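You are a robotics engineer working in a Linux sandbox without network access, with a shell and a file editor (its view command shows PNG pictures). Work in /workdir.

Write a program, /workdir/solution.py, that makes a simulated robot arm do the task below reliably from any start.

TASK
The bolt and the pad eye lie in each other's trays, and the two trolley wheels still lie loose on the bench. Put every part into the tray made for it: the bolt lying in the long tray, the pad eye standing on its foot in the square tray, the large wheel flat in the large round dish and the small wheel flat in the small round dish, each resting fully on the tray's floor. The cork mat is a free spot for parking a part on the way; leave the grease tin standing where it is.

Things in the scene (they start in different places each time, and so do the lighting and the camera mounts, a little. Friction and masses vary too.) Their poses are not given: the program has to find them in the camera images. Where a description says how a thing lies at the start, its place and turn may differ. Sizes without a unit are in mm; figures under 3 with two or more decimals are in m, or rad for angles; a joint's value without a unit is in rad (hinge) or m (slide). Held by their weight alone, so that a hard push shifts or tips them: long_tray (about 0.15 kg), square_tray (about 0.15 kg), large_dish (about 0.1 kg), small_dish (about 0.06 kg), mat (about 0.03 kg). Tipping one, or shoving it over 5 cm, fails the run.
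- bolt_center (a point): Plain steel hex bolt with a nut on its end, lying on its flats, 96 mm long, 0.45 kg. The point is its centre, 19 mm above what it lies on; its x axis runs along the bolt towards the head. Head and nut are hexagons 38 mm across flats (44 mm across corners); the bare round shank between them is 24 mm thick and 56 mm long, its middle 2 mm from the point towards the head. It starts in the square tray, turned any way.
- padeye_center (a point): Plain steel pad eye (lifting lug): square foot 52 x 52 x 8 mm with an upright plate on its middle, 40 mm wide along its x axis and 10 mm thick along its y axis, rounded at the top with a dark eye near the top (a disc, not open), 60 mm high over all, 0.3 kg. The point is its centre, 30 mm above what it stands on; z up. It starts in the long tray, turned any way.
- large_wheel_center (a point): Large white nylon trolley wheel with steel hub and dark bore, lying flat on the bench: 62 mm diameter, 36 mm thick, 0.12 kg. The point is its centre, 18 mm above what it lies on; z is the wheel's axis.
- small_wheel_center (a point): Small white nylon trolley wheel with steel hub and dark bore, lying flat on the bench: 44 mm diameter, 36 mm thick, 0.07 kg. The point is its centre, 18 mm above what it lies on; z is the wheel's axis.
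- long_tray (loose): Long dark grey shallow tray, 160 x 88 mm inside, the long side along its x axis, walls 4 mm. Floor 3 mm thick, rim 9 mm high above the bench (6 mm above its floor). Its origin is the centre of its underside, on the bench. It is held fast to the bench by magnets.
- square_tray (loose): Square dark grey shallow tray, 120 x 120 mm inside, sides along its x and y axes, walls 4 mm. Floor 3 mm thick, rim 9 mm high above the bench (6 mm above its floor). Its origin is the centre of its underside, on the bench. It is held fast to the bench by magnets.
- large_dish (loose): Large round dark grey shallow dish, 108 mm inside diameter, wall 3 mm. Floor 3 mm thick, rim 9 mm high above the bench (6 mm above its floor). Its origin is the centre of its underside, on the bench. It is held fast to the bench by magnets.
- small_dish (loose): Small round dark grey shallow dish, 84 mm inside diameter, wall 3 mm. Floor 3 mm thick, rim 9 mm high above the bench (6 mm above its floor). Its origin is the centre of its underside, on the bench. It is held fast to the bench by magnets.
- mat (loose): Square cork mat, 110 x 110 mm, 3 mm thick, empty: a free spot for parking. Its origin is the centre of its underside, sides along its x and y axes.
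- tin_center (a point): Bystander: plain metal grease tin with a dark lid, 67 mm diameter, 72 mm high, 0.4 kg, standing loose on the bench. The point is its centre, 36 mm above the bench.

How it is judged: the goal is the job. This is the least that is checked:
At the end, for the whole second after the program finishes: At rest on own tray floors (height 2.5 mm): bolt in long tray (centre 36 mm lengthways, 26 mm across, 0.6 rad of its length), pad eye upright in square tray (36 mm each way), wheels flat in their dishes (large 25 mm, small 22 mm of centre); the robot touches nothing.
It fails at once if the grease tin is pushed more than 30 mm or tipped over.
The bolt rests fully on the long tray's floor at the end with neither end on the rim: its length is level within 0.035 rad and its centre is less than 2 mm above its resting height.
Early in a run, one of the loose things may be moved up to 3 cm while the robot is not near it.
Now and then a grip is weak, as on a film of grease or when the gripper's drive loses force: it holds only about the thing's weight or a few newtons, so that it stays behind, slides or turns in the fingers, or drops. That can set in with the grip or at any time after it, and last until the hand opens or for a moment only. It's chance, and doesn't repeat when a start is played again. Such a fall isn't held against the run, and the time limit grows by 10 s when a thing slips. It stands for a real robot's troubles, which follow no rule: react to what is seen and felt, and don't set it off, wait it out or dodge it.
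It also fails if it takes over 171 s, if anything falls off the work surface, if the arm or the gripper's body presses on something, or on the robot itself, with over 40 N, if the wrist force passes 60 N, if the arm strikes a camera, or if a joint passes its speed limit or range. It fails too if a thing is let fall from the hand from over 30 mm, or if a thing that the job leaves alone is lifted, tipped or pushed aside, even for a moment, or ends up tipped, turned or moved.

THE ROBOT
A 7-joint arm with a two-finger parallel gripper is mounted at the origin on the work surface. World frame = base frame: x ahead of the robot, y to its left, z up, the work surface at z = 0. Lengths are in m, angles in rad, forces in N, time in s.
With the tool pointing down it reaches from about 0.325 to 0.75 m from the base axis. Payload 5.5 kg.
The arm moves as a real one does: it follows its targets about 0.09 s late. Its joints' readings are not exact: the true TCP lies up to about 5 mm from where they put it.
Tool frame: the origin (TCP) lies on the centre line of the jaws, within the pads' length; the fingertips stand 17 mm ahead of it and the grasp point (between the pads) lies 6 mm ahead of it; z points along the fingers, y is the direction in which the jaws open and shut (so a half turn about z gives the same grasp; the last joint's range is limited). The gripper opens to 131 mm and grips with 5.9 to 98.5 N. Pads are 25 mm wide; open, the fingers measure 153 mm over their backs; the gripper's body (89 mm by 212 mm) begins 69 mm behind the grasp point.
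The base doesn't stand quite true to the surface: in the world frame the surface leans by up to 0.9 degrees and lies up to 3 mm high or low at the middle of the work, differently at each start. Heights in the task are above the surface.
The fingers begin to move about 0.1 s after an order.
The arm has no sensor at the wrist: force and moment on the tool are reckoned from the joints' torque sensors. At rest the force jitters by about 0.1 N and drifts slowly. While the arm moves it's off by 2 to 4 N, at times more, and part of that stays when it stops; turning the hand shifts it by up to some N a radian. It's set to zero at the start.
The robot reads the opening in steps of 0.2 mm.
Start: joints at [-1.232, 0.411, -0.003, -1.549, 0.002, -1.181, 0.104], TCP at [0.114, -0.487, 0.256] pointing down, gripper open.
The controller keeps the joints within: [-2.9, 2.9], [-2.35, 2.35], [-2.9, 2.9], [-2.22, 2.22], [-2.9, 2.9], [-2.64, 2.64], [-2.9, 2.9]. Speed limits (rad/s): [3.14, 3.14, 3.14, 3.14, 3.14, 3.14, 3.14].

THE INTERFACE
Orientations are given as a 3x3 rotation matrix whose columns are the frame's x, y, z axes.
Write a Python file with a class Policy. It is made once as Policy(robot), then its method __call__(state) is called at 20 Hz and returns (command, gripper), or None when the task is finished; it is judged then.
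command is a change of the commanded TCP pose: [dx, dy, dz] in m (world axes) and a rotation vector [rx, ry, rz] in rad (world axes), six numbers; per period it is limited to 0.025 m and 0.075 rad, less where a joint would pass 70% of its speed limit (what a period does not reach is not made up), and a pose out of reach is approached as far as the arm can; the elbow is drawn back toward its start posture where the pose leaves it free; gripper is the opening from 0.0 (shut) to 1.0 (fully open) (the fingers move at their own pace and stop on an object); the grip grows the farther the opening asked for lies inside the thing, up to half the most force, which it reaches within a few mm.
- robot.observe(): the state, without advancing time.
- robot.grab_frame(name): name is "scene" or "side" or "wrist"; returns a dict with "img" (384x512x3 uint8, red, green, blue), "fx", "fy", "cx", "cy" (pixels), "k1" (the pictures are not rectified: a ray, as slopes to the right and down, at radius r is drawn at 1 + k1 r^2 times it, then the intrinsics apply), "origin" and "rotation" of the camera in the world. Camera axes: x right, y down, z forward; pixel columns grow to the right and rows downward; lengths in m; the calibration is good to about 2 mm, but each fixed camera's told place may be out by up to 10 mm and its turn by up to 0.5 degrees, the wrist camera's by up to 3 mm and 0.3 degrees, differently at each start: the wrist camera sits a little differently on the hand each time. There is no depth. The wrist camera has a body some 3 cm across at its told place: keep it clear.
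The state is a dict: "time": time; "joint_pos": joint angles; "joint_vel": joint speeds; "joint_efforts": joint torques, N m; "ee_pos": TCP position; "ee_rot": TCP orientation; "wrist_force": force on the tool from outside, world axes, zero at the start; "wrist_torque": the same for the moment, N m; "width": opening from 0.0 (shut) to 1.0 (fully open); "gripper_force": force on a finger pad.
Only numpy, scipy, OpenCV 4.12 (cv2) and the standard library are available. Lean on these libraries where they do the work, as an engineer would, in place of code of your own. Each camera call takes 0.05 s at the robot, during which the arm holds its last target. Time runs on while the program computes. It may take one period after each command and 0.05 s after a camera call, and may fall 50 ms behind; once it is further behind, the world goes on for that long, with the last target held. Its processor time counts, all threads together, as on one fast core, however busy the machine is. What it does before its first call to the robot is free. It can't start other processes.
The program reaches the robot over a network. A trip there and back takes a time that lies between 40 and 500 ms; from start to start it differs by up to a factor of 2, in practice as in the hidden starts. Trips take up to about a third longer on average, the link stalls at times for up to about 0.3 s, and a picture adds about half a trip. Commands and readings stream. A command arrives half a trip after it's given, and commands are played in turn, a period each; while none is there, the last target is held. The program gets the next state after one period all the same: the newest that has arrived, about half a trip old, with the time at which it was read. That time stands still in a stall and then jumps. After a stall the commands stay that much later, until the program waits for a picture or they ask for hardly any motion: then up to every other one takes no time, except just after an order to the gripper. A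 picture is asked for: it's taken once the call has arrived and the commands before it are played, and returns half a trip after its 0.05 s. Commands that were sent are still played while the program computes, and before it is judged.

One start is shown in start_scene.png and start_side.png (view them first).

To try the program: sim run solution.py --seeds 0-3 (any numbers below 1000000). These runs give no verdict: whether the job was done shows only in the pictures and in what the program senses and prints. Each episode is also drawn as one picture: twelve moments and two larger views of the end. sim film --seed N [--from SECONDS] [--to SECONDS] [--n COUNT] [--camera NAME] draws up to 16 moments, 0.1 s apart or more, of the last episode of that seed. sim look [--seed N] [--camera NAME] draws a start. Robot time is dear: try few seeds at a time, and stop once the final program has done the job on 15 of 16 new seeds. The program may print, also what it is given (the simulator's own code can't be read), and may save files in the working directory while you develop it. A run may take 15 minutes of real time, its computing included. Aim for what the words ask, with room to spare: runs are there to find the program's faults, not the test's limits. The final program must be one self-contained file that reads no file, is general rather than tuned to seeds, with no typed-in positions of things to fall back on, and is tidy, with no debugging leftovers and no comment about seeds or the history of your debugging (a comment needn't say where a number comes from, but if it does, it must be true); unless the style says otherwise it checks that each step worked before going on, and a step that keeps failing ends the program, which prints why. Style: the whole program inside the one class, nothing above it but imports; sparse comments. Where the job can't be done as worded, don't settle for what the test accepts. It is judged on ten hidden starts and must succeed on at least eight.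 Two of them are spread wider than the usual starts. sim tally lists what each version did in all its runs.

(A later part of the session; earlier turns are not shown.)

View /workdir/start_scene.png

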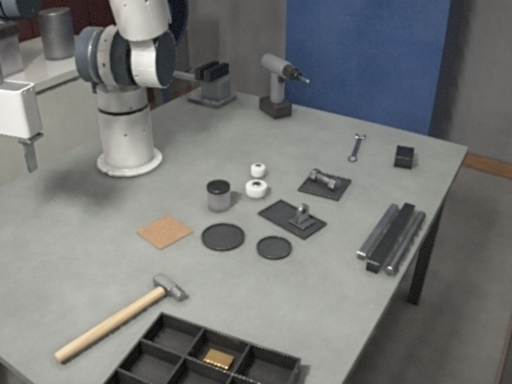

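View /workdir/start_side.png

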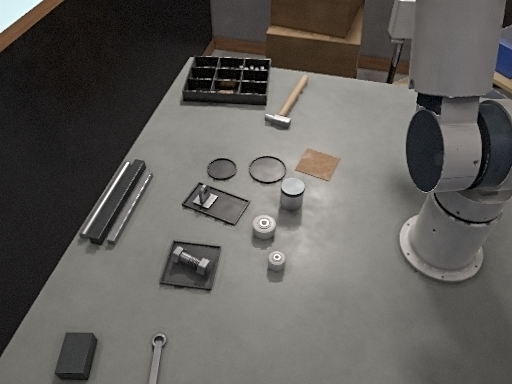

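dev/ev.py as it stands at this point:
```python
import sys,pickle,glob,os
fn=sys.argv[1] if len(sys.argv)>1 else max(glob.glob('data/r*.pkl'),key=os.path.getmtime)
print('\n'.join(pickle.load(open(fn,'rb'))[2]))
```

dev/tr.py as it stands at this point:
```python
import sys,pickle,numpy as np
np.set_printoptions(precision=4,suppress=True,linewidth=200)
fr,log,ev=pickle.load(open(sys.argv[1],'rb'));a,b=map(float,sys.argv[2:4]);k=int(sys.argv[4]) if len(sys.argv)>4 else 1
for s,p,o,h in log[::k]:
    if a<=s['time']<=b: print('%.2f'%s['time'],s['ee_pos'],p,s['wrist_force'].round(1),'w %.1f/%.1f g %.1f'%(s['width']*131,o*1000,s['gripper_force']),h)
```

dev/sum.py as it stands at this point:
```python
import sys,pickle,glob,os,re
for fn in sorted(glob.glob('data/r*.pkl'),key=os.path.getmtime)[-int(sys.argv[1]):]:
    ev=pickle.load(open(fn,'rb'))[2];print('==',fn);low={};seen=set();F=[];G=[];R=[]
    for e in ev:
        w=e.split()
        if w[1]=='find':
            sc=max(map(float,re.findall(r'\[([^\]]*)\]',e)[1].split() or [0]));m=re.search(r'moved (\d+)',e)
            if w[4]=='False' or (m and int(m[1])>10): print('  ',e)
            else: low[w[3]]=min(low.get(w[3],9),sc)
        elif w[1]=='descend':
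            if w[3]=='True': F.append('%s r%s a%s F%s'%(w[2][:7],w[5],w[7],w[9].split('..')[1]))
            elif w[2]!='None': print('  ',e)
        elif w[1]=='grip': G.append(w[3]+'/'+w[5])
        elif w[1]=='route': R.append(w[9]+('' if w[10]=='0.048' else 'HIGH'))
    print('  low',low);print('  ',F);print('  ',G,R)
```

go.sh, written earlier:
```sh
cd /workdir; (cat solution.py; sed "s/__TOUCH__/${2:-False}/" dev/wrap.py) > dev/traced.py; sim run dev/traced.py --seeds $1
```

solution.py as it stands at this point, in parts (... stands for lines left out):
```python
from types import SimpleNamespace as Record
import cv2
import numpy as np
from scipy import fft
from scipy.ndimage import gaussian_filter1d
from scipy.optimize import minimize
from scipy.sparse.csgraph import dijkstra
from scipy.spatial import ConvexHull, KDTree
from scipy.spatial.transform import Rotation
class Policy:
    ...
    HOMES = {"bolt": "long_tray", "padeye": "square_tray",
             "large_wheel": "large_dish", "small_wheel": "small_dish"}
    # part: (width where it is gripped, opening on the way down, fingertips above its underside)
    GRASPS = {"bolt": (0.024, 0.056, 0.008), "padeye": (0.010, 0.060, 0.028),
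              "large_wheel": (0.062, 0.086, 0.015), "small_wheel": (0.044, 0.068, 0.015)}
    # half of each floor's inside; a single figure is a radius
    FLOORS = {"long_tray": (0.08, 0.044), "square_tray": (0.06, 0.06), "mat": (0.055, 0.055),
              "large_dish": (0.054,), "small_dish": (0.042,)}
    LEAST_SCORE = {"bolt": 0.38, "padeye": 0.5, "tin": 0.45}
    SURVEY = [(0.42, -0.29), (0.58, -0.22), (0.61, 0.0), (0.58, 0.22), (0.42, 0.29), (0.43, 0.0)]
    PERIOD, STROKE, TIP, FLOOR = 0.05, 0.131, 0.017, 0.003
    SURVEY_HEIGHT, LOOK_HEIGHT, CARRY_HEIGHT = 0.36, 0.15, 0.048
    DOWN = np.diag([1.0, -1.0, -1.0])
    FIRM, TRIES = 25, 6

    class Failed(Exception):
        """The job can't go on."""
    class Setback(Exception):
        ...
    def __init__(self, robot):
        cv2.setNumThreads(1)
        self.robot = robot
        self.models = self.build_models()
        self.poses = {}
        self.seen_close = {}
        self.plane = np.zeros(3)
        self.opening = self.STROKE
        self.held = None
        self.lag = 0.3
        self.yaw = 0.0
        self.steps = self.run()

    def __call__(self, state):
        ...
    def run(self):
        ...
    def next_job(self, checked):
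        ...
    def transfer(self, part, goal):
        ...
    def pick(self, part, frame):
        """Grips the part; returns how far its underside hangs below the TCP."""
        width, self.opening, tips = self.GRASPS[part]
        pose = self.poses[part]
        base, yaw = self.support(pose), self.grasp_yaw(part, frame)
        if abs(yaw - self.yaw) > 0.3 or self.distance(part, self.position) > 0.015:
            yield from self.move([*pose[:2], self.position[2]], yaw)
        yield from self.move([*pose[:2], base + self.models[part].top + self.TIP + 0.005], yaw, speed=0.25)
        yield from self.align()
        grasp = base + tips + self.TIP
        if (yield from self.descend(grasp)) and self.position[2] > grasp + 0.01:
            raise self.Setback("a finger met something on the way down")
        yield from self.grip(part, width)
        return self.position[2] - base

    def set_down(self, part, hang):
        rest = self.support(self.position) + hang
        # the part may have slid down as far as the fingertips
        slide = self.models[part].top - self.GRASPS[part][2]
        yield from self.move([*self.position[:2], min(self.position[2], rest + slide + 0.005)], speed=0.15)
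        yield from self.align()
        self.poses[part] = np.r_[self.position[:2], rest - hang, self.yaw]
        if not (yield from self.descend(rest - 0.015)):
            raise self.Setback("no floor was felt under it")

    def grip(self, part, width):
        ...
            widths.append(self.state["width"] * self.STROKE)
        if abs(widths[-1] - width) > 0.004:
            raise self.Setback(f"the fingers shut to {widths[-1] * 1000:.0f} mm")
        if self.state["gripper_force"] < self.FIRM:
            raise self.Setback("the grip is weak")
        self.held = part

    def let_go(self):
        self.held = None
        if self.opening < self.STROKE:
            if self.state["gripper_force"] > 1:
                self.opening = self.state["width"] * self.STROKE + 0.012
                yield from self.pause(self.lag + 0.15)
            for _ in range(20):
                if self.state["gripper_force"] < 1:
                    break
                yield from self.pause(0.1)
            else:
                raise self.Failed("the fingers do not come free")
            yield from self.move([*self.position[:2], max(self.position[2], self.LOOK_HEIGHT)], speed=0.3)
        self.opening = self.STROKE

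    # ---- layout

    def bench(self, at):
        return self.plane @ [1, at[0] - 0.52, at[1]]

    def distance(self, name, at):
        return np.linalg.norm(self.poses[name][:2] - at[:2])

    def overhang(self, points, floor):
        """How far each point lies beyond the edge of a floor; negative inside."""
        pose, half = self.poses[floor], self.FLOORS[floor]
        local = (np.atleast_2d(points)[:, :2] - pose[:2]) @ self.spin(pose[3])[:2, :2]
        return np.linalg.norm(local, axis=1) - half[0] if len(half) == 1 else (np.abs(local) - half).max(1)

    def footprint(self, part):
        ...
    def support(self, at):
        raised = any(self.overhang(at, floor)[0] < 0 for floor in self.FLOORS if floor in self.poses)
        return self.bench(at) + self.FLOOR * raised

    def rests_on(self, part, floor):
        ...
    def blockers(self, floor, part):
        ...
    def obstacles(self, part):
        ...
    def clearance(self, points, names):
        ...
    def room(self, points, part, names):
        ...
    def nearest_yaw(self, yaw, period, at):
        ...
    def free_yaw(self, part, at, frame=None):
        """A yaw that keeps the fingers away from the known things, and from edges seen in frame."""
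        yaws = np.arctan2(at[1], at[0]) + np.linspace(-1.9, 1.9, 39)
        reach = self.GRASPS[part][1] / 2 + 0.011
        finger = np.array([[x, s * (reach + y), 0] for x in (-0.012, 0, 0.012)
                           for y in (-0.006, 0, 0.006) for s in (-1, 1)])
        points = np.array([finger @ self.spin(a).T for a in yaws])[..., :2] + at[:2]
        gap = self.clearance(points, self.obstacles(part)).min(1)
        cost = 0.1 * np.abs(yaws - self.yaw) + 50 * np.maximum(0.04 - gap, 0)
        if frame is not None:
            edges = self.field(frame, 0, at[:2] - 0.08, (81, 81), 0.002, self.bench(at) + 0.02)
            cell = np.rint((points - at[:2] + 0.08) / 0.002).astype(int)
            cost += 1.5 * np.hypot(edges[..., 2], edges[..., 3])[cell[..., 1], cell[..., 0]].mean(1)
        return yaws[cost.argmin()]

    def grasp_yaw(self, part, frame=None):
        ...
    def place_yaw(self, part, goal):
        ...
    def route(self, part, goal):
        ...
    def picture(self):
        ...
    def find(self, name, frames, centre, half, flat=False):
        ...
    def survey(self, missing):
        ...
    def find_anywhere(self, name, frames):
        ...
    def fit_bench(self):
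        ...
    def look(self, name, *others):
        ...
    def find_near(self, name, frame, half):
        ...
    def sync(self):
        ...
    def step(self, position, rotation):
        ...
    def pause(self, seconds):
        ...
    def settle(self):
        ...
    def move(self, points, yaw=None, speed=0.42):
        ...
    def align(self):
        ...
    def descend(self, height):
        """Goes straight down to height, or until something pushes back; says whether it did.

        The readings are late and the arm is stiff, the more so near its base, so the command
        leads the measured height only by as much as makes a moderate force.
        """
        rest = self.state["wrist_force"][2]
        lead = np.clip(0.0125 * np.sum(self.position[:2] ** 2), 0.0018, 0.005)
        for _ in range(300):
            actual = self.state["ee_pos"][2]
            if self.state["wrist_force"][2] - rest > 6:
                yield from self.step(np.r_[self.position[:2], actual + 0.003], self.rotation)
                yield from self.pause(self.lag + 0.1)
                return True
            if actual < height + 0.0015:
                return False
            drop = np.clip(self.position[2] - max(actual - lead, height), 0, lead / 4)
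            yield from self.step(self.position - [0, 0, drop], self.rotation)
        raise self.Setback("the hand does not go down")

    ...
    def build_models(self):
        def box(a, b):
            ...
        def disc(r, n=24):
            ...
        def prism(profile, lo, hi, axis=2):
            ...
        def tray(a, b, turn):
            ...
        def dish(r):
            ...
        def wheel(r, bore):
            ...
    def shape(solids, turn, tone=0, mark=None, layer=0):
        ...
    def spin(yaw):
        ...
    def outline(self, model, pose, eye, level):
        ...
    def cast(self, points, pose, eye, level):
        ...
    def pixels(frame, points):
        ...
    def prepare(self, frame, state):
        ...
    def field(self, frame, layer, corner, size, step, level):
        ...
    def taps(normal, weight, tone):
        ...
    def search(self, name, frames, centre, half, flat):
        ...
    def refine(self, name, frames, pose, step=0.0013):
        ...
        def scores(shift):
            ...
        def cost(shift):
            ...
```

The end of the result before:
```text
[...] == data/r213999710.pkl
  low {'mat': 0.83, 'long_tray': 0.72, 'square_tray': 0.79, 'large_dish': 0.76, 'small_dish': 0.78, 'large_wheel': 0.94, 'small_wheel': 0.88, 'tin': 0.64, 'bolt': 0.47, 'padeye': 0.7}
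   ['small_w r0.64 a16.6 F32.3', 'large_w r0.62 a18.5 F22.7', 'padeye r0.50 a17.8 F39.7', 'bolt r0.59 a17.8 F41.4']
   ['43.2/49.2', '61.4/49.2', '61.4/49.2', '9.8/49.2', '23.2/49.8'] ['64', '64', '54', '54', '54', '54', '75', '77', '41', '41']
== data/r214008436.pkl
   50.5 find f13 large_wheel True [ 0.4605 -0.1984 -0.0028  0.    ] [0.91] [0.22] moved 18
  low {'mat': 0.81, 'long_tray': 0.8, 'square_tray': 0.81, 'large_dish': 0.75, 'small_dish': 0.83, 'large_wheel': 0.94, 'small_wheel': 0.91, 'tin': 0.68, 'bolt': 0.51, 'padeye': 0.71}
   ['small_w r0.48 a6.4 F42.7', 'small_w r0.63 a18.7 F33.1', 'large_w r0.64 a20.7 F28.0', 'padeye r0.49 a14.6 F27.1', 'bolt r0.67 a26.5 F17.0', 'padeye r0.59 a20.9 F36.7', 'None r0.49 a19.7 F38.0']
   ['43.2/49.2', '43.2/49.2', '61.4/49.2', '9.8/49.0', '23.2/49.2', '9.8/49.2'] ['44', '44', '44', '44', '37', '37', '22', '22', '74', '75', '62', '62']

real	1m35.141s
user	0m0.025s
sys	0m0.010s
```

```bash
cd /workdir; f=data/r213999710.pkl; python3 dev/ev.py $f | tail -22; python3 dev/tr.py $f 96.6 99.6 2; python3 dev/tr.py $f 42.8 44 2; echo; f=data/r214008436.pkl; python3 dev/ev.py $f | grep -E "bolt|small_wheel"; python3 dev/tr.py $f 23 28 3; sim film --seed 4 --from 86 --to 101 --camera wrist
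```

View /workdir/pics/film_13_4.png

```text
50.8 descend None False r 0.45 above 0.0 F -1.0..0.5 end -0.8
51.4 grip large_wheel 61.4 mm 49.2 N
58.0 descend large_wheel True r 0.62 above 18.5 F -0.4..22.7 end 8.2
60.0 find f13 large_wheel True [0.5279 0.3326 0.0002 0.    ] [0.97] [0.22] moved 2
60.0 find f13 large_dish True [ 0.5249  0.3322 -0.0006  0.    ] [0.81] [] moved 2
61.8 find f14 mat True [ 0.4878  0.1111 -0.0024  0.1161] [0.91] [] moved 3
61.8 route padeye mat len 0.34 direct 0.34 room 75 0.048
64.7 find f15 padeye True [ 0.5409 -0.2258  0.0017  1.3267] [0.75] [0.41] moved 3
64.7 route padeye mat len 0.34 direct 0.34 room 77 0.048
68.4 descend None False r 0.59 above 0.0 F -0.6..0.8 end 0.8
69.1 grip padeye 9.8 mm 49.2 N
77.4 descend padeye True r 0.50 above 17.8 F -1.4..39.7 end 8.2
79.7 find f16 padeye True [0.487  0.1108 0.0001 1.3345] [0.7] [0.33] moved 1
79.7 find f16 mat True [ 0.4879  0.1094 -0.0022  0.116 ] [0.91] [] moved 2
79.7 find f16 bolt True [0.6585 0.1648 0.0008 2.911 ] [0.47] [0.33] moved 3
81.8 find f17 long_tray True [ 0.5445 -0.2198 -0.0016  2.9479] [0.83] [0.57] moved 7
81.8 route bolt long_tray len 0.43 direct 0.40 room 41 0.048
85.5 find f18 bolt True [ 0.6573  0.1628 -0.0003  2.91  ] [0.54] [0.29] moved 2
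85.5 route bolt long_tray len 0.43 direct 0.40 room 41 0.048
88.9 descend None False r 0.68 above 0.0 F -0.6..1.0 end 0.9
89.5 grip bolt 23.2 mm 49.8 N
96.6 descend bolt True r 0.59 above 17.8 F -0.6..41.4 end 13.1
96.63 [ 0.5444 -0.2206  0.0258] [ 0.5445 -0.2198  0.0289] [ 6.3 -2.7  8.4] w 23.2/35.2 g 54.8 None
96.74 [ 0.5443 -0.2206  0.0258] [ 0.5445 -0.2198  0.0289] [ 6.3 -2.8  8.4] w 23.2/35.2 g 54.8 None
96.84 [ 0.5443 -0.2206  0.0258] [ 0.5445 -0.2198  0.0289] [ 6.2 -2.9  8.6] w 23.2/35.2 g 54.9 None
96.94 [ 0.5447 -0.2185  0.0258] [ 0.5445 -0.2198  0.0289] [ 6.1  5.1 15.6] w 32.7/35.2 g 7.8 None
97.03 [ 0.5446 -0.2188  0.0258] [ 0.5445 -0.2198  0.0289] [ 6.5  2.8 13.6] w 34.7/35.2 g 6.8 None
97.14 [ 0.5446 -0.2187  0.0258] [ 0.5445 -0.2198  0.0289] [ 6.2  3.  14.5] w 35.1/35.2 g 7.2 None
97.24 [ 0.5446 -0.2187  0.0258] [ 0.5445 -0.2198  0.0289] [ 6.1  2.8 14.4] w 35.1/35.2 g 7.2 None
97.34 [ 0.5446 -0.2187  0.0258] [ 0.5445 -0.2198  0.0289] [ 6.1  2.8 14.4] w 35.1/35.2 g 7.2 None
97.44 [ 0.5446 -0.2187  0.0258] [ 0.5445 -0.2198  0.0289] [ 6.1  2.4 14.4] w 35.1/35.2 g 7.2 None
97.54 [ 0.5446 -0.2187  0.0259] [ 0.5445 -0.2198  0.0289] [ 6.9  2.5 13.3] w 35.1/35.2 g 6.7 None
97.64 [ 0.5446 -0.2187  0.0259] [ 0.5445 -0.2198  0.0289] [ 7.   2.2 12.7] w 35.1/35.2 g 6.3 None
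97.74 [ 0.5446 -0.2187  0.0259] [ 0.5445 -0.2198  0.0289] [ 7.1  2.1 12.4] w 35.1/35.2 g 6.2 None
97.83 [ 0.5446 -0.2187  0.0259] [ 0.5445 -0.2198  0.0289] [ 7.2  2.1 12.2] w 35.1/35.2 g 6.1 None
97.93 [ 0.5446 -0.2187  0.0259] [ 0.5445 -0.2198  0.0289] [ 7.3  2.1 11.9] w 35.1/35.2 g 5.9 None
98.04 [ 0.5446 -0.2187  0.0259] [ 0.5445 -0.2198  0.0289] [ 7.5  1.7 11.5] w 35.1/35.2 g 5.8 None
98.14 [ 0.5446 -0.2187  0.0259] [ 0.5445 -0.2198  0.0289] [ 7.6  1.6 11.4] w 35.1/35.2 g 5.7 None
98.24 [ 0.5446 -0.2187  0.0259] [ 0.5445 -0.2198  0.0289] [ 7.8  1.6 11.1] w 35.1/35.2 g 5.6 None
98.34 [ 0.5446 -0.2187  0.0259] [ 0.5445 -0.2198  0.0289] [ 7.8  1.6 10.9] w 35.1/35.2 g 5.5 None
98.43 [ 0.5446 -0.2187  0.0259] [ 0.5445 -0.2198  0.0289] [ 7.9  1.6 10.7] w 35.1/35.2 g 5.4 None
98.54 [ 0.5446 -0.2187  0.0259] [ 0.5445 -0.2198  0.0289] [ 7.8  1.2 10.7] w 35.1/35.2 g 5.3 None
98.64 [ 0.5446 -0.2187  0.0259] [ 0.5445 -0.2198  0.0289] [ 8.1  1.1 10.4] w 35.1/35.2 g 5.2 None
98.74 [ 0.5445 -0.2187  0.0259] [ 0.5445 -0.2198  0.0289] [ 7.9  0.8 10.1] w 35.1/35.2 g 5.0 None
98.84 [ 0.5444 -0.2189  0.0259] [ 0.5445 -0.2198  0.0289] [ 7.8  0.9 10.3] w 35.1/35.2 g 5.0 None
98.93 [ 0.5443 -0.2189  0.0259] [ 0.5445 -0.2198  0.0289] [ 7.7  0.9 10.2] w 35.1/35.2 g 4.9 None
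99.03 [ 0.5443 -0.2189  0.0259] [ 0.5445 -0.2198  0.0289] [ 7.8  1.1 10.2] w 35.1/35.2 g 4.9 None
99.13 [ 0.5443 -0.2189  0.0259] [ 0.5445 -0.2198  0.0289] [ 7.9  1.2 10. ] w 35.1/35.2 g 4.9 None
99.23 [ 0.5443 -0.2189  0.0259] [ 0.5445 -0.2198  0.0289] [ 8.   0.8 10. ] w 35.1/35.2 g 4.8 None
99.34 [ 0.5443 -0.2189  0.0259] [ 0.5445 -0.2198  0.0289] [8.1 0.8 9.8] w 35.1/35.2 g 4.8 None
42.86 [ 0.4505 -0.0557  0.0297] [ 0.4502 -0.0558  0.0297] [ 6.5 -1.1 -0.2] w 61.4/54.0 g 49.2 None
42.96 [ 0.4505 -0.0557  0.0297] [ 0.4502 -0.0558  0.0307] [ 5.9 -0.3  3.7] w 61.4/54.0 g 49.2 large_wheel
43.06 [ 0.4506 -0.0557  0.0296] [ 0.4502 -0.0558  0.0356] [ 6.6 -0.7  1.4] w 61.8/54.0 g 9.2 large_wheel
43.16 [ 0.4506 -0.0557  0.0296] [ 0.4502 -0.0558  0.0444] [ 6.6 -0.7  1.4] w 61.8/54.0 g 8.9 large_wheel
43.26 [ 0.4506 -0.0558  0.0297] [ 0.4502 -0.0558  0.0572] [ 6.8 -1.  -0.4] w 61.8/54.0 g 8.9 large_wheel
43.36 [ 0.448  -0.0557  0.0311] [ 0.4502 -0.0558  0.0679] [ 5.7 -0.7 -2.3] w 61.8/54.0 g 8.9 large_wheel
43.46 [ 0.4479 -0.0555  0.0397] [ 0.4502 -0.0558  0.0748] [ 6.1 -0.7 -1.5] w 61.8/54.0 g 8.9 large_wheel
43.56 [ 0.4492 -0.0551  0.0533] [ 0.4502 -0.0558  0.0777] [ 6.8 -0.6 -0.3] w 61.4/54.0 g 8.9 large_wheel
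43.66 [ 0.4509 -0.0551  0.0666] [ 0.4502 -0.0558  0.0795] [6.1 0.3 1.2] w 55.3/54.0 g 0.0 None
43.76 [ 0.4511 -0.0553  0.0745] [ 0.4502 -0.0558  0.0886] [ 5.9 -0.1  0.2] w 54.2/54.0 g 0.0 None
43.86 [ 0.4506 -0.0554  0.0777] [ 0.4502 -0.0558  0.1048] [ 6.5 -0.4 -0.6] w 54.0/54.0 g 0.0 None
43.96 [ 0.449  -0.0554  0.0811] [ 0.4502 -0.0558  0.1229] [ 7.2 -0.2 -1.7] w 54.0/54.0 g 0.0 None

12.1 find f5 small_wheel True [ 0.4806 -0.0004 -0.0009  0.    ] [0.04 0.25 0.82 0.32 0.36 0.95] [0.49] 
12.1 find f5 bolt True [0.5655 0.1684 0.0028 2.0936] [0.16 0.51 0.43 0.25 0.51] [0.29] 
16.8 route small_wheel small_dish len 0.27 direct 0.26 room 44 0.048
18.5 find f7 small_wheel True [ 0.4801 -0.0002 -0.0037  0.    ] [0.91] [0.21] moved 1
18.5 find f7 bolt True [0.5656 0.1706 0.0007 2.1072] [0.64] [0.29] moved 2
18.5 route small_wheel small_dish len 0.27 direct 0.26 room 44 0.048
22.8 grip small_wheel 43.2 mm 49.2 N
27.5 descend small_wheel True r 0.48 above 6.4 F -0.8..42.7 end 28.7
31.8 find f8 small_wheel True [ 0.4791  0.0007 -0.0032  0.    ] [0.93] [0.18] moved 1
33.4 route small_wheel small_dish len 0.27 direct 0.26 room 44 0.048
35.1 find f10 small_wheel True [ 0.4791  0.0007 -0.0035  0.    ] [0.93] [0.18] moved 0
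35.1 route small_wheel small_dish len 0.27 direct 0.26 room 44 0.048
38.6 grip small_wheel 43.2 mm 49.2 N
43.7 descend small_wheel True r 0.63 above 18.7 F -1.5..33.1 end 17.8
45.7 find f11 small_wheel True [ 0.5857 -0.2379  0.      0.    ] [0.96] [0.22] moved 1
50.5 find f13 small_wheel True [ 0.5877 -0.2368  0.0002  0.    ] [0.96] [0.21] moved 2
86.9 route bolt long_tray len 0.27 direct 0.27 room 74 0.048
90.0 find f19 bolt True [0.5694 0.1656 0.0008 2.1046] [0.56] [0.3] moved 6
90.0 route bolt long_tray len 0.26 direct 0.26 room 75 0.048
93.8 grip bolt 23.2 mm 49.2 N
101.2 descend bolt True r 0.67 above 26.5 F 0.0..17.0 end 7.5
103.3 find f20 bolt True [ 0.6634 -0.0759 -0.0004  0.0374] [0.54] [0.32] moved 2
23.05 [0.4794 0.0003 0.0281] [ 0.4801 -0.0002  0.0496] [-1.9 -1.  -0.6] w 43.2/36.0 g 49.2 small_wheel
23.20 [ 0.4767 -0.      0.0358] [ 0.4801 -0.0002  0.0672] [-2.6 -0.1 -2. ] w 43.2/36.0 g 49.2 small_wheel
23.34 [0.4788 0.0001 0.0552] [ 0.4801 -0.0002  0.076 ] [-1.9 -1.8 -1.1] w 43.2/36.0 g 49.2 small_wheel
23.50 [0.4801 0.0003 0.0718] [ 0.4801 -0.0002  0.077 ] [-2.2 -1.3 -1.8] w 43.6/36.0 g 20.1 small_wheel
23.65 [0.4796 0.0003 0.076 ] [ 0.4801 -0.0002  0.077 ] [-2.2 -1.1 -2.1] w 43.6/36.0 g 16.6 small_wheel
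23.80 [0.4792 0.0003 0.076 ] [ 0.4801 -0.0002  0.0741] [-2.4 -0.8 -2. ] w 43.6/36.0 g 16.6 small_wheel
23.94 [0.4795 0.0003 0.0762] [ 0.4801 -0.0002  0.0636] [-2.6 -0.8 -1.8] w 43.6/36.0 g 16.6 small_wheel
24.10 [0.4827 0.0007 0.0722] [ 0.4801 -0.0002  0.0549] [-1.9 -0.7 -1.2] w 43.6/36.0 g 16.6 small_wheel
24.25 [0.481  0.0004 0.0588] [ 0.4801 -0.0002  0.054 ] [-3.7 -0.3 -2. ] w 43.6/36.0 g 16.6 small_wheel
24.39 [0.4792 0.0003 0.0526] [ 0.4801 -0.0002  0.054 ] [-3.5  0.1 -1.7] w 43.6/36.0 g 16.6 small_wheel
24.54 [0.4795 0.0005 0.0526] [ 0.4801 -0.0002  0.0525] [-3.4 -0.3 -1.4] w 43.6/36.0 g 16.6 small_wheel
24.69 [0.4797 0.0007 0.0526] [ 0.4801 -0.0002  0.0504] [-3.7 -0.3 -1.3] w 43.6/36.0 g 16.6 small_wheel
24.85 [0.4796 0.0002 0.0508] [ 0.4801 -0.0002  0.0483] [-3.5 -0.4 -1.7] w 43.6/36.0 g 16.6 small_wheel
24.99 [0.4793 0.0004 0.0484] [ 0.4801 -0.0002  0.0461] [-3.4 -0.  -1.7] w 43.6/36.0 g 16.6 small_wheel
25.15 [0.4793 0.0003 0.046 ] [ 0.4801 -0.0002  0.0439] [-3.4  0.2 -1.2] w 43.6/36.0 g 16.6 small_wheel
25.30 [0.4792 0.0003 0.0439] [ 0.4801 -0.0002  0.0418] [-3.2  0.2 -1.4] w 43.6/36.0 g 16.6 small_wheel
25.45 [0.4792 0.0003 0.0417] [ 0.4801 -0.0002  0.0396] [-3.3 -0.  -1.2] w 43.6/36.0 g 16.6 small_wheel
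25.59 [0.4792 0.0003 0.0396] [ 0.4801 -0.0002  0.0375] [-3.2 -0.2 -1.6] w 43.6/36.0 g 16.6 small_wheel
25.75 [0.4792 0.0003 0.0374] [ 0.4801 -0.0002  0.0353] [-3.4 -0.4 -1.3] w 43.6/36.0 g 16.6 small_wheel
25.89 [0.4792 0.0003 0.0353] [ 0.4801 -0.0002  0.0331] [-3.  -0.5 -1.1] w 43.6/36.0 g 16.6 small_wheel
26.05 [0.4792 0.0003 0.033 ] [ 0.4801 -0.0002  0.031 ] [-3.  -0.6 -1.6] w 43.6/36.0 g 16.6 small_wheel
26.19 [0.4792 0.0003 0.031 ] [ 0.4801 -0.0002  0.0288] [-2.9 -0.3 -1.5] w 43.6/36.0 g 16.6 small_wheel
26.34 [0.4792 0.0003 0.0288] [ 0.4801 -0.0002  0.0267] [-3.1 -0.1 -1.8] w 43.6/36.0 g 16.6 small_wheel
26.50 [0.4793 0.0004 0.0267] [ 0.4801 -0.0002  0.0245] [-3.3  0.5  0.6] w 43.6/36.0 g 16.6 small_wheel
26.65 [0.4793 0.0004 0.0245] [ 0.4801 -0.0002  0.0223] [-3.   0.3  0.6] w 43.6/36.0 g 16.6 small_wheel
26.79 [0.4793 0.0003 0.0224] [ 0.4801 -0.0002  0.0202] [-3.2 -0.1  0.4] w 43.6/36.0 g 16.6 small_wheel
26.95 [0.4792 0.0003 0.0201] [ 0.4801 -0.0002  0.018 ] [-2.7 -0.2  0.7] w 43.6/36.0 g 16.6 small_wheel
27.10 [0.4792 0.0003 0.0179] [ 0.4801 -0.0002  0.0158] [-2.8 -0.3  0.8] w 43.6/36.0 g 16.6 small_wheel
27.24 [0.4793 0.0002 0.0173] [ 0.4801 -0.0002  0.0204] [-8.7  4.4 33.2] w 43.2/36.0 g 49.3 small_wheel
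27.40 [0.4793 0.0002 0.0173] [ 0.4801 -0.0002  0.0204] [-6.   4.3 30.8] w 43.2/36.0 g 49.3 small_wheel
27.54 [0.4793 0.0002 0.0173] [ 0.4801 -0.0002  0.0204] [-4.5  4.  27.1] w 43.2/55.2 g 49.3 None
27.69 [0.4793 0.0002 0.0173] [ 0.4801 -0.0002  0.0204] [-3.7  3.7 25.5] w 43.2/55.2 g 49.3 None
27.84 [0.4778 0.0014 0.0168] [ 0.4801 -0.0002  0.0204] [ 0.2 -2.2 -0.3] w 52.3/55.2 g 0.2 None
28.00 [0.4771 0.0019 0.0166] [ 0.4801 -0.0002  0.0204] [-8.3  9.1 14.4] w 55.0/55.2 g 7.5 None
picture: /workdir/pics/part_0_4.png
```

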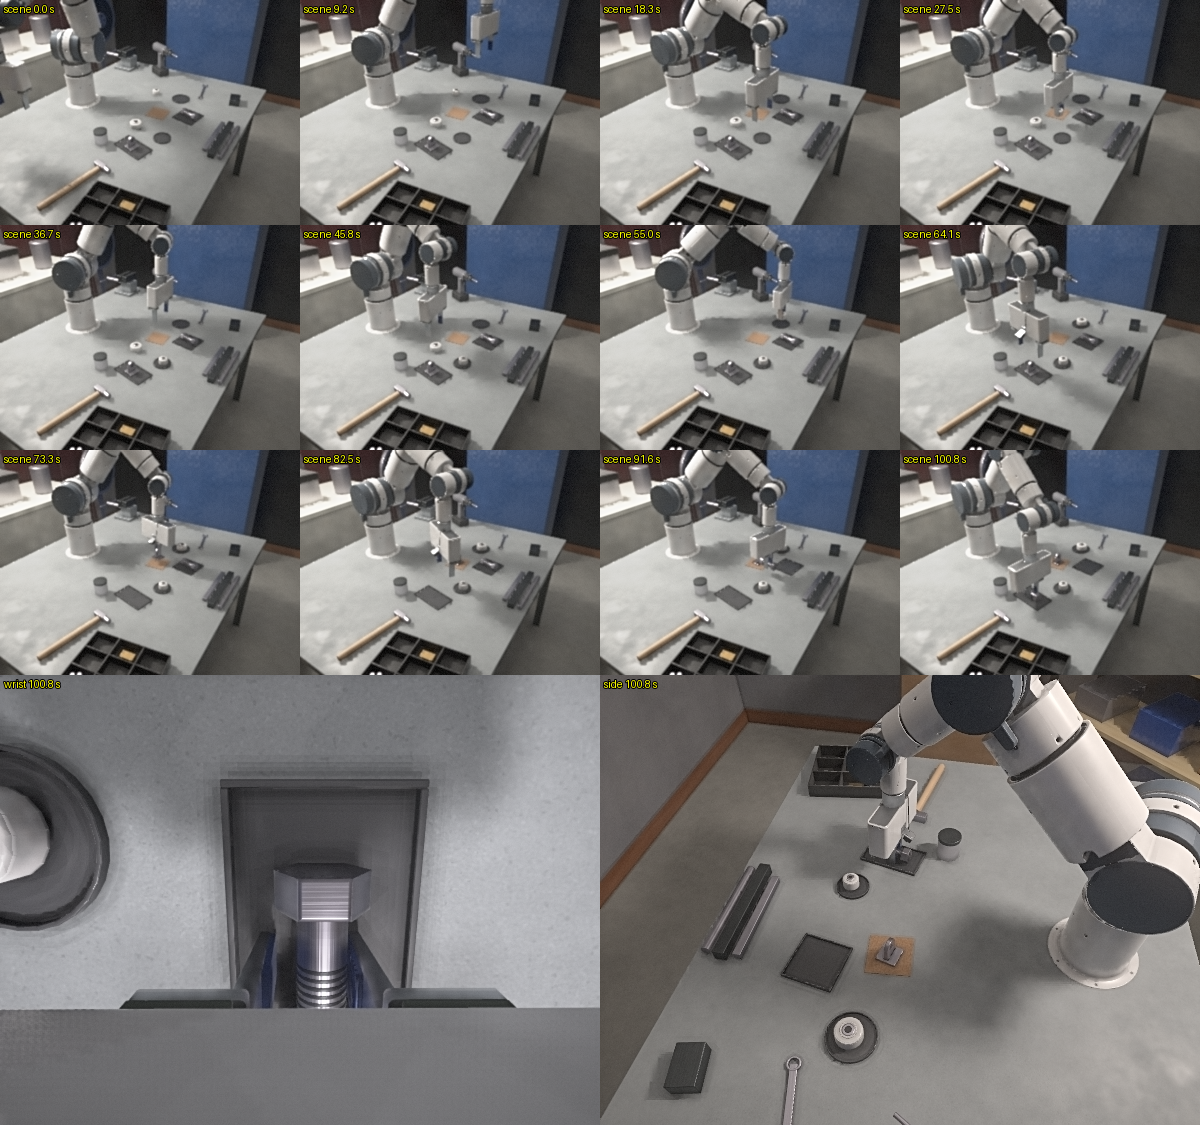

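```bash
cd /workdir; python3 - <<'E'
exec(open('dev/ed.py').read())
rep("        self.plane = np.zeros(3)\n","        self.plane = np.zeros(3)\n        self.bench_felt = False\n")
between("        yield from self.move([*pose[:2], base + self.models","        yield from self.grip(",'''        spare = 0.004 if self.bench_felt else 0.012
        yield from self.move([*pose[:2], base + self.models[part].top + self.TIP + spare], yaw, speed=0.25)
        yield from self.align()
        if not self.bench_felt and part != "padeye":
            base = yield from self.feel_bench(base)
            yield from self.move([*pose[:2], base + tips + self.TIP], speed=0.1)
            yield from self.settle()
        elif (yield from self.descend(base + tips + self.TIP)) and self.position[2] > base + tips + self.TIP + 0.01:
            raise self.Setback("a finger met something on the way down")
''')
rep("    def set_down(",'''    def feel_bench(self, expected):
        """The pictures give the bench's height only roughly: the fingertips correct it."""
        felt = yield from self.descend(expected + self.TIP - 0.012)
        error = self.position[2] - self.BACK_OFF - self.TIP - expected
        if not felt or error > 0.014:
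            raise self.Setback("the bench was not felt where it was seen")
        self.plane[0] += error
        self.bench_felt = True
        return expected + error

    def set_down(''')
rep("actual + 0.003]","actual + self.BACK_OFF]")
rep("PERIOD, STROKE, TIP, FLOOR = 0.05, 0.131, 0.017, 0.003","PERIOD, STROKE, TIP, FLOOR, BACK_OFF = 0.05, 0.131, 0.017, 0.003, 0.003")
rep('''        if not (yield from self.descend(rest - 0.015)):
            raise self.Setback("no floor was felt under it")
''','''        yield from self.descend(rest - 0.008)
''')
between("    def let_go","    # ---- layout",'''    def let_go(self):
        self.held = None
        width = self.state["width"] * self.STROKE
        if self.opening < width - 0.002:
            self.opening = width + 0.012
            yield from self.pause(self.lag + 0.2)
        for _ in range(6):
            if self.state["gripper_force"] < 2:
                break
            self.opening -= 0.001
            yield from self.move(self.position + [0, 0, 0.002])
            yield from self.pause(self.lag)
        else:
            raise self.Failed("the fingers do not come free")
        if self.position[2] < self.LOOK_HEIGHT - 0.01:
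            yield from self.move([*self.position[:2], self.LOOK_HEIGHT], speed=0.3)
        self.opening = self.STROKE

''')
rep('''        cost = 0.1 * np.abs(yaws - self.yaw) + 50 * np.maximum(0.04 - gap, 0)
''','''        rims = np.min([np.abs(self.overhang(points, f)) for f in self.FLOORS if self.overhang(at, f) > 0], axis=0)
        cost = 0.1 * np.abs(yaws - self.yaw) + 50 * np.maximum(0.04 - gap, 0) + 30 * np.maximum(0.015 - rims.min(1), 0)
''')
rep('''(np.atleast_2d(points)[:, :2] - pose[:2])''','''(points[..., :2] - pose[:2])''')
rep("np.linalg.norm(local, axis=1) - half[0] if len(half) == 1 else (np.abs(local) - half).max(1)","np.linalg.norm(local, axis=-1) - half[0] if len(half) == 1 else (np.abs(local) - half).max(-1)")
rep("self.overhang(at, floor)[0] < 0 for floor in self.FLOORS if floor in self.poses)","self.overhang(at, floor) < 0 for floor in self.FLOORS)")
rep("0.0125 * np","0.0115 * np")
rep('"padeye": 0.5,','"padeye": 0.47,')
save()
E
python3 dev/ev.py data/r213993470.pkl | grep -E "find.*(padeye|small_wheel)"; time bash dev/go.sh 4,6,7,8 True; python3 dev/sum.py 4
```

```text
12.6 find f5 small_wheel True [ 0.3802  0.3345 -0.0009  0.    ] [0.   0.74 0.89 0.55] [0.35] 
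12.6 find f5 padeye True [0.5304 0.318  0.0013 2.955 ] [0.56 0.66 0.61 0.75] [0.41] 
19.1 find f7 small_wheel True [ 0.381   0.3359 -0.0019  0.    ] [0.89] [0.23] moved 2
31.6 find f8 small_wheel True [0.6941 0.2024 0.0019 0.    ] [0.98] [0.25] moved 3
36.4 find f10 small_wheel True [0.6968 0.2064 0.0004 0.    ] [0.9] [0.25] moved 5
55.5 find f13 padeye True [0.531  0.3178 0.0016 2.9584] [0.65] [0.42] moved 1
72.3 find f14 padeye True [ 0.3529 -0.3465 -0.0058  2.9584] [0.56] [0.3] moved 1
95.7 find f18 small_wheel True [ 0.6922  0.2052 -0.0007  0.    ] [0.71] [0.43] moved 5
98.0 find f19 padeye True [ 0.3562 -0.3469 -0.003   2.9416] [0.54] [0.31] moved 3
111.9 find f20 padeye True [ 0.6848  0.0184 -0.0002  2.9679] [0.66] [0.41] moved 1
111.9 find f20 small_wheel True [ 0.6919  0.2061 -0.002   0.    ] [0.68] [0.37] moved 1
seed 4: ran (137.91 s, 2.93 s of it while the program computed)
  peaks (forces smoothed over 0.04 s; joint_speed as a share of its limit): {'wrist_N': 38.28, 'joint_speed': 0.57}
  printed:
    33.4 s, small_wheel: the grip went weak
    131.0 s: every part was seen in its tray
    bolt 19 padeye 29 large_wheel 22 small_wheel 18
    mat touch error mm -1.0
    data/r214168680.pkl lag 0.29 plane [ 0.0061 -0.0001 -0.0019]
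seed 6: ran (121.62 s, 3.11 s of it while the program computed)
  peaks (forces smoothed over 0.04 s; joint_speed as a share of its limit): {'wrist_N': 35.81, 'joint_speed': 0.48}
  printed:
    114.3 s: every part was seen in its tray
    bolt 16 padeye 29 large_wheel 17 small_wheel 20
    mat touch error mm -0.7
    data/r214155400.pkl lag 0.31 plane [ 0.0052 -0.0034  0.0019]
seed 7: ran (122.47 s, 3.47 s of it while the program computed)
  peaks (forces smoothed over 0.04 s; joint_speed as a share of its limit): {'wrist_N': 30.93, 'joint_speed': 0.54}
  printed:
    116.3 s: every part was seen in its tray
    bolt 21 padeye 25 large_wheel 20 small_wheel 14
    mat touch error mm 0.0
    data/r214155905.pkl lag 0.27 plane [0.0025 0.0034 0.0063]
seed 8: ran (113.27 s, 3.08 s of it while the program computed)
  peaks (forces smoothed over 0.04 s; joint_speed as a share of its limit): {'wrist_N': 33.68, 'joint_speed': 0.52}
  printed:
    106.3 s: every part was seen in its tray
    bolt 21 padeye 22 large_wheel 20 small_wheel 17
    mat touch error mm 3.2
    data/r214150107.pkl lag 0.24 plane [ 0.0009  0.0046 -0.0116]
seed 4 drawn, picture: /workdir/pics/film_17_4.png
seed 6 drawn, picture: /workdir/pics/film_17_6.png
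seed 7 drawn, picture: /workdir/pics/film_17_7.png
seed 8 drawn, picture: /workdir/pics/film_17_8.png
4 run
== data/r214150107.pkl
  low {'mat': 0.82, 'long_tray': 0.81, 'square_tray': 0.8, 'large_dish': 0.76, 'small_dish': 0.79, 'large_wheel': 0.91, 'small_wheel': 0.84, 'tin': 0.68, 'bolt': 0.5, 'padeye': 0.61}
   ['None r0.51 a18.9 F36.1', 'large_w r0.59 a15.4 F25.9', 'small_w r0.66 a10.2 F31.0', 'padeye r0.44 a12.5 F37.2', 'bolt r0.53 a12.8 F28.8', 'padeye r0.71 a6.1 F21.6', 'None r0.44 a21.2 F31.3']
   ['61.4/49.2', '43.2/49.3', '9.8/49.2', '23.2/49.2', '9.8/49.2'] ['15', '17', '57', '55', '100', '100', '92', '92', '42', '42']
== data/r214155400.pkl
   19.4 find f7 large_wheel True [ 0.4335 -0.1654 -0.0001  0.    ] [0.59] [0.32] moved 20
  low {'mat': 0.83, 'long_tray': 0.79, 'square_tray': 0.73, 'large_dish': 0.76, 'small_dish': 0.73, 'large_wheel': 0.91, 'small_wheel': 0.84, 'tin': 0.72, 'bolt': 0.49, 'padeye': 0.67}
   ['None r0.66 a20.0 F29.1', 'small_w r0.66 a10.4 F26.1', 'large_w r0.72 a10.6 F25.3', 'padeye r0.54 a10.6 F39.5', 'bolt r0.72 a10.3 F29.6', 'padeye r0.65 a10.3 F28.7', 'None r0.54 a17.3 F31.3']
   ['43.2/49.2', '61.4/49.3', '9.8/49.2', '23.2/49.2', '9.8/49.3'] ['32', '28', '33', '30', '78', '78', '64', '64', '86', '90']
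== data/r214155905.pkl
  low {'mat': 0.79, 'long_tray': 0.82, 'square_tray': 0.81, 'large_dish': 0.81, 'small_dish': 0.78, 'large_wheel': 0.81, 'small_wheel': 0.87, 'tin': 0.64, 'bolt': 0.47, 'padeye': 0.62}
   ['None r0.48 a19.1 F27.4', 'large_w r0.72 a13.1 F26.5', 'small_w r0.72 a14.2 F27.6', 'padeye r0.60 a9.8 F24.0', 'bolt r0.58 a12.9 F26.2', 'padeye r0.60 a12.4 F9.6', 'None r0.60 a18.0 F30.4']
   ['61.2/49.2', '43.2/49.2', '9.8/49.1', '23.2/49.2', '9.8/49.2'] ['38', '37', '44', '44', '44', '44', '66', '66', '62', '62']
== data/r214168680.pkl
   33.4 descend small_wheel False r 0.47 above 0.0 F -1.4..1.9 end 1.9
  low {'mat': 0.83, 'long_tray': 0.72, 'square_tray': 0.79, 'large_dish': 0.76, 'small_dish': 0.78, 'large_wheel': 0.94, 'small_wheel': 0.88, 'tin': 0.64, 'bolt': 0.46, 'padeye': 0.64}
   ['None r0.47 a23.4 F29.4', 'large_w r0.63 a11.0 F25.0', 'small_w r0.64 a9.3 F31.6', 'padeye r0.50 a10.9 F41.2', 'bolt r0.59 a10.7 F14.5', 'padeye r0.68 a10.4 F32.2', 'None r0.50 a17.0 F31.2']
   ['43.4/27.9', '61.4/49.3', '43.2/49.2', '9.8/49.2', '23.2/49.2', '9.8/49.2'] ['56', '56', '54', '54', '88', '88', '81', '81', '40', '40', '123', '123']

real	1m39.940s
user	0m0.032s
sys	0m0.005s
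```

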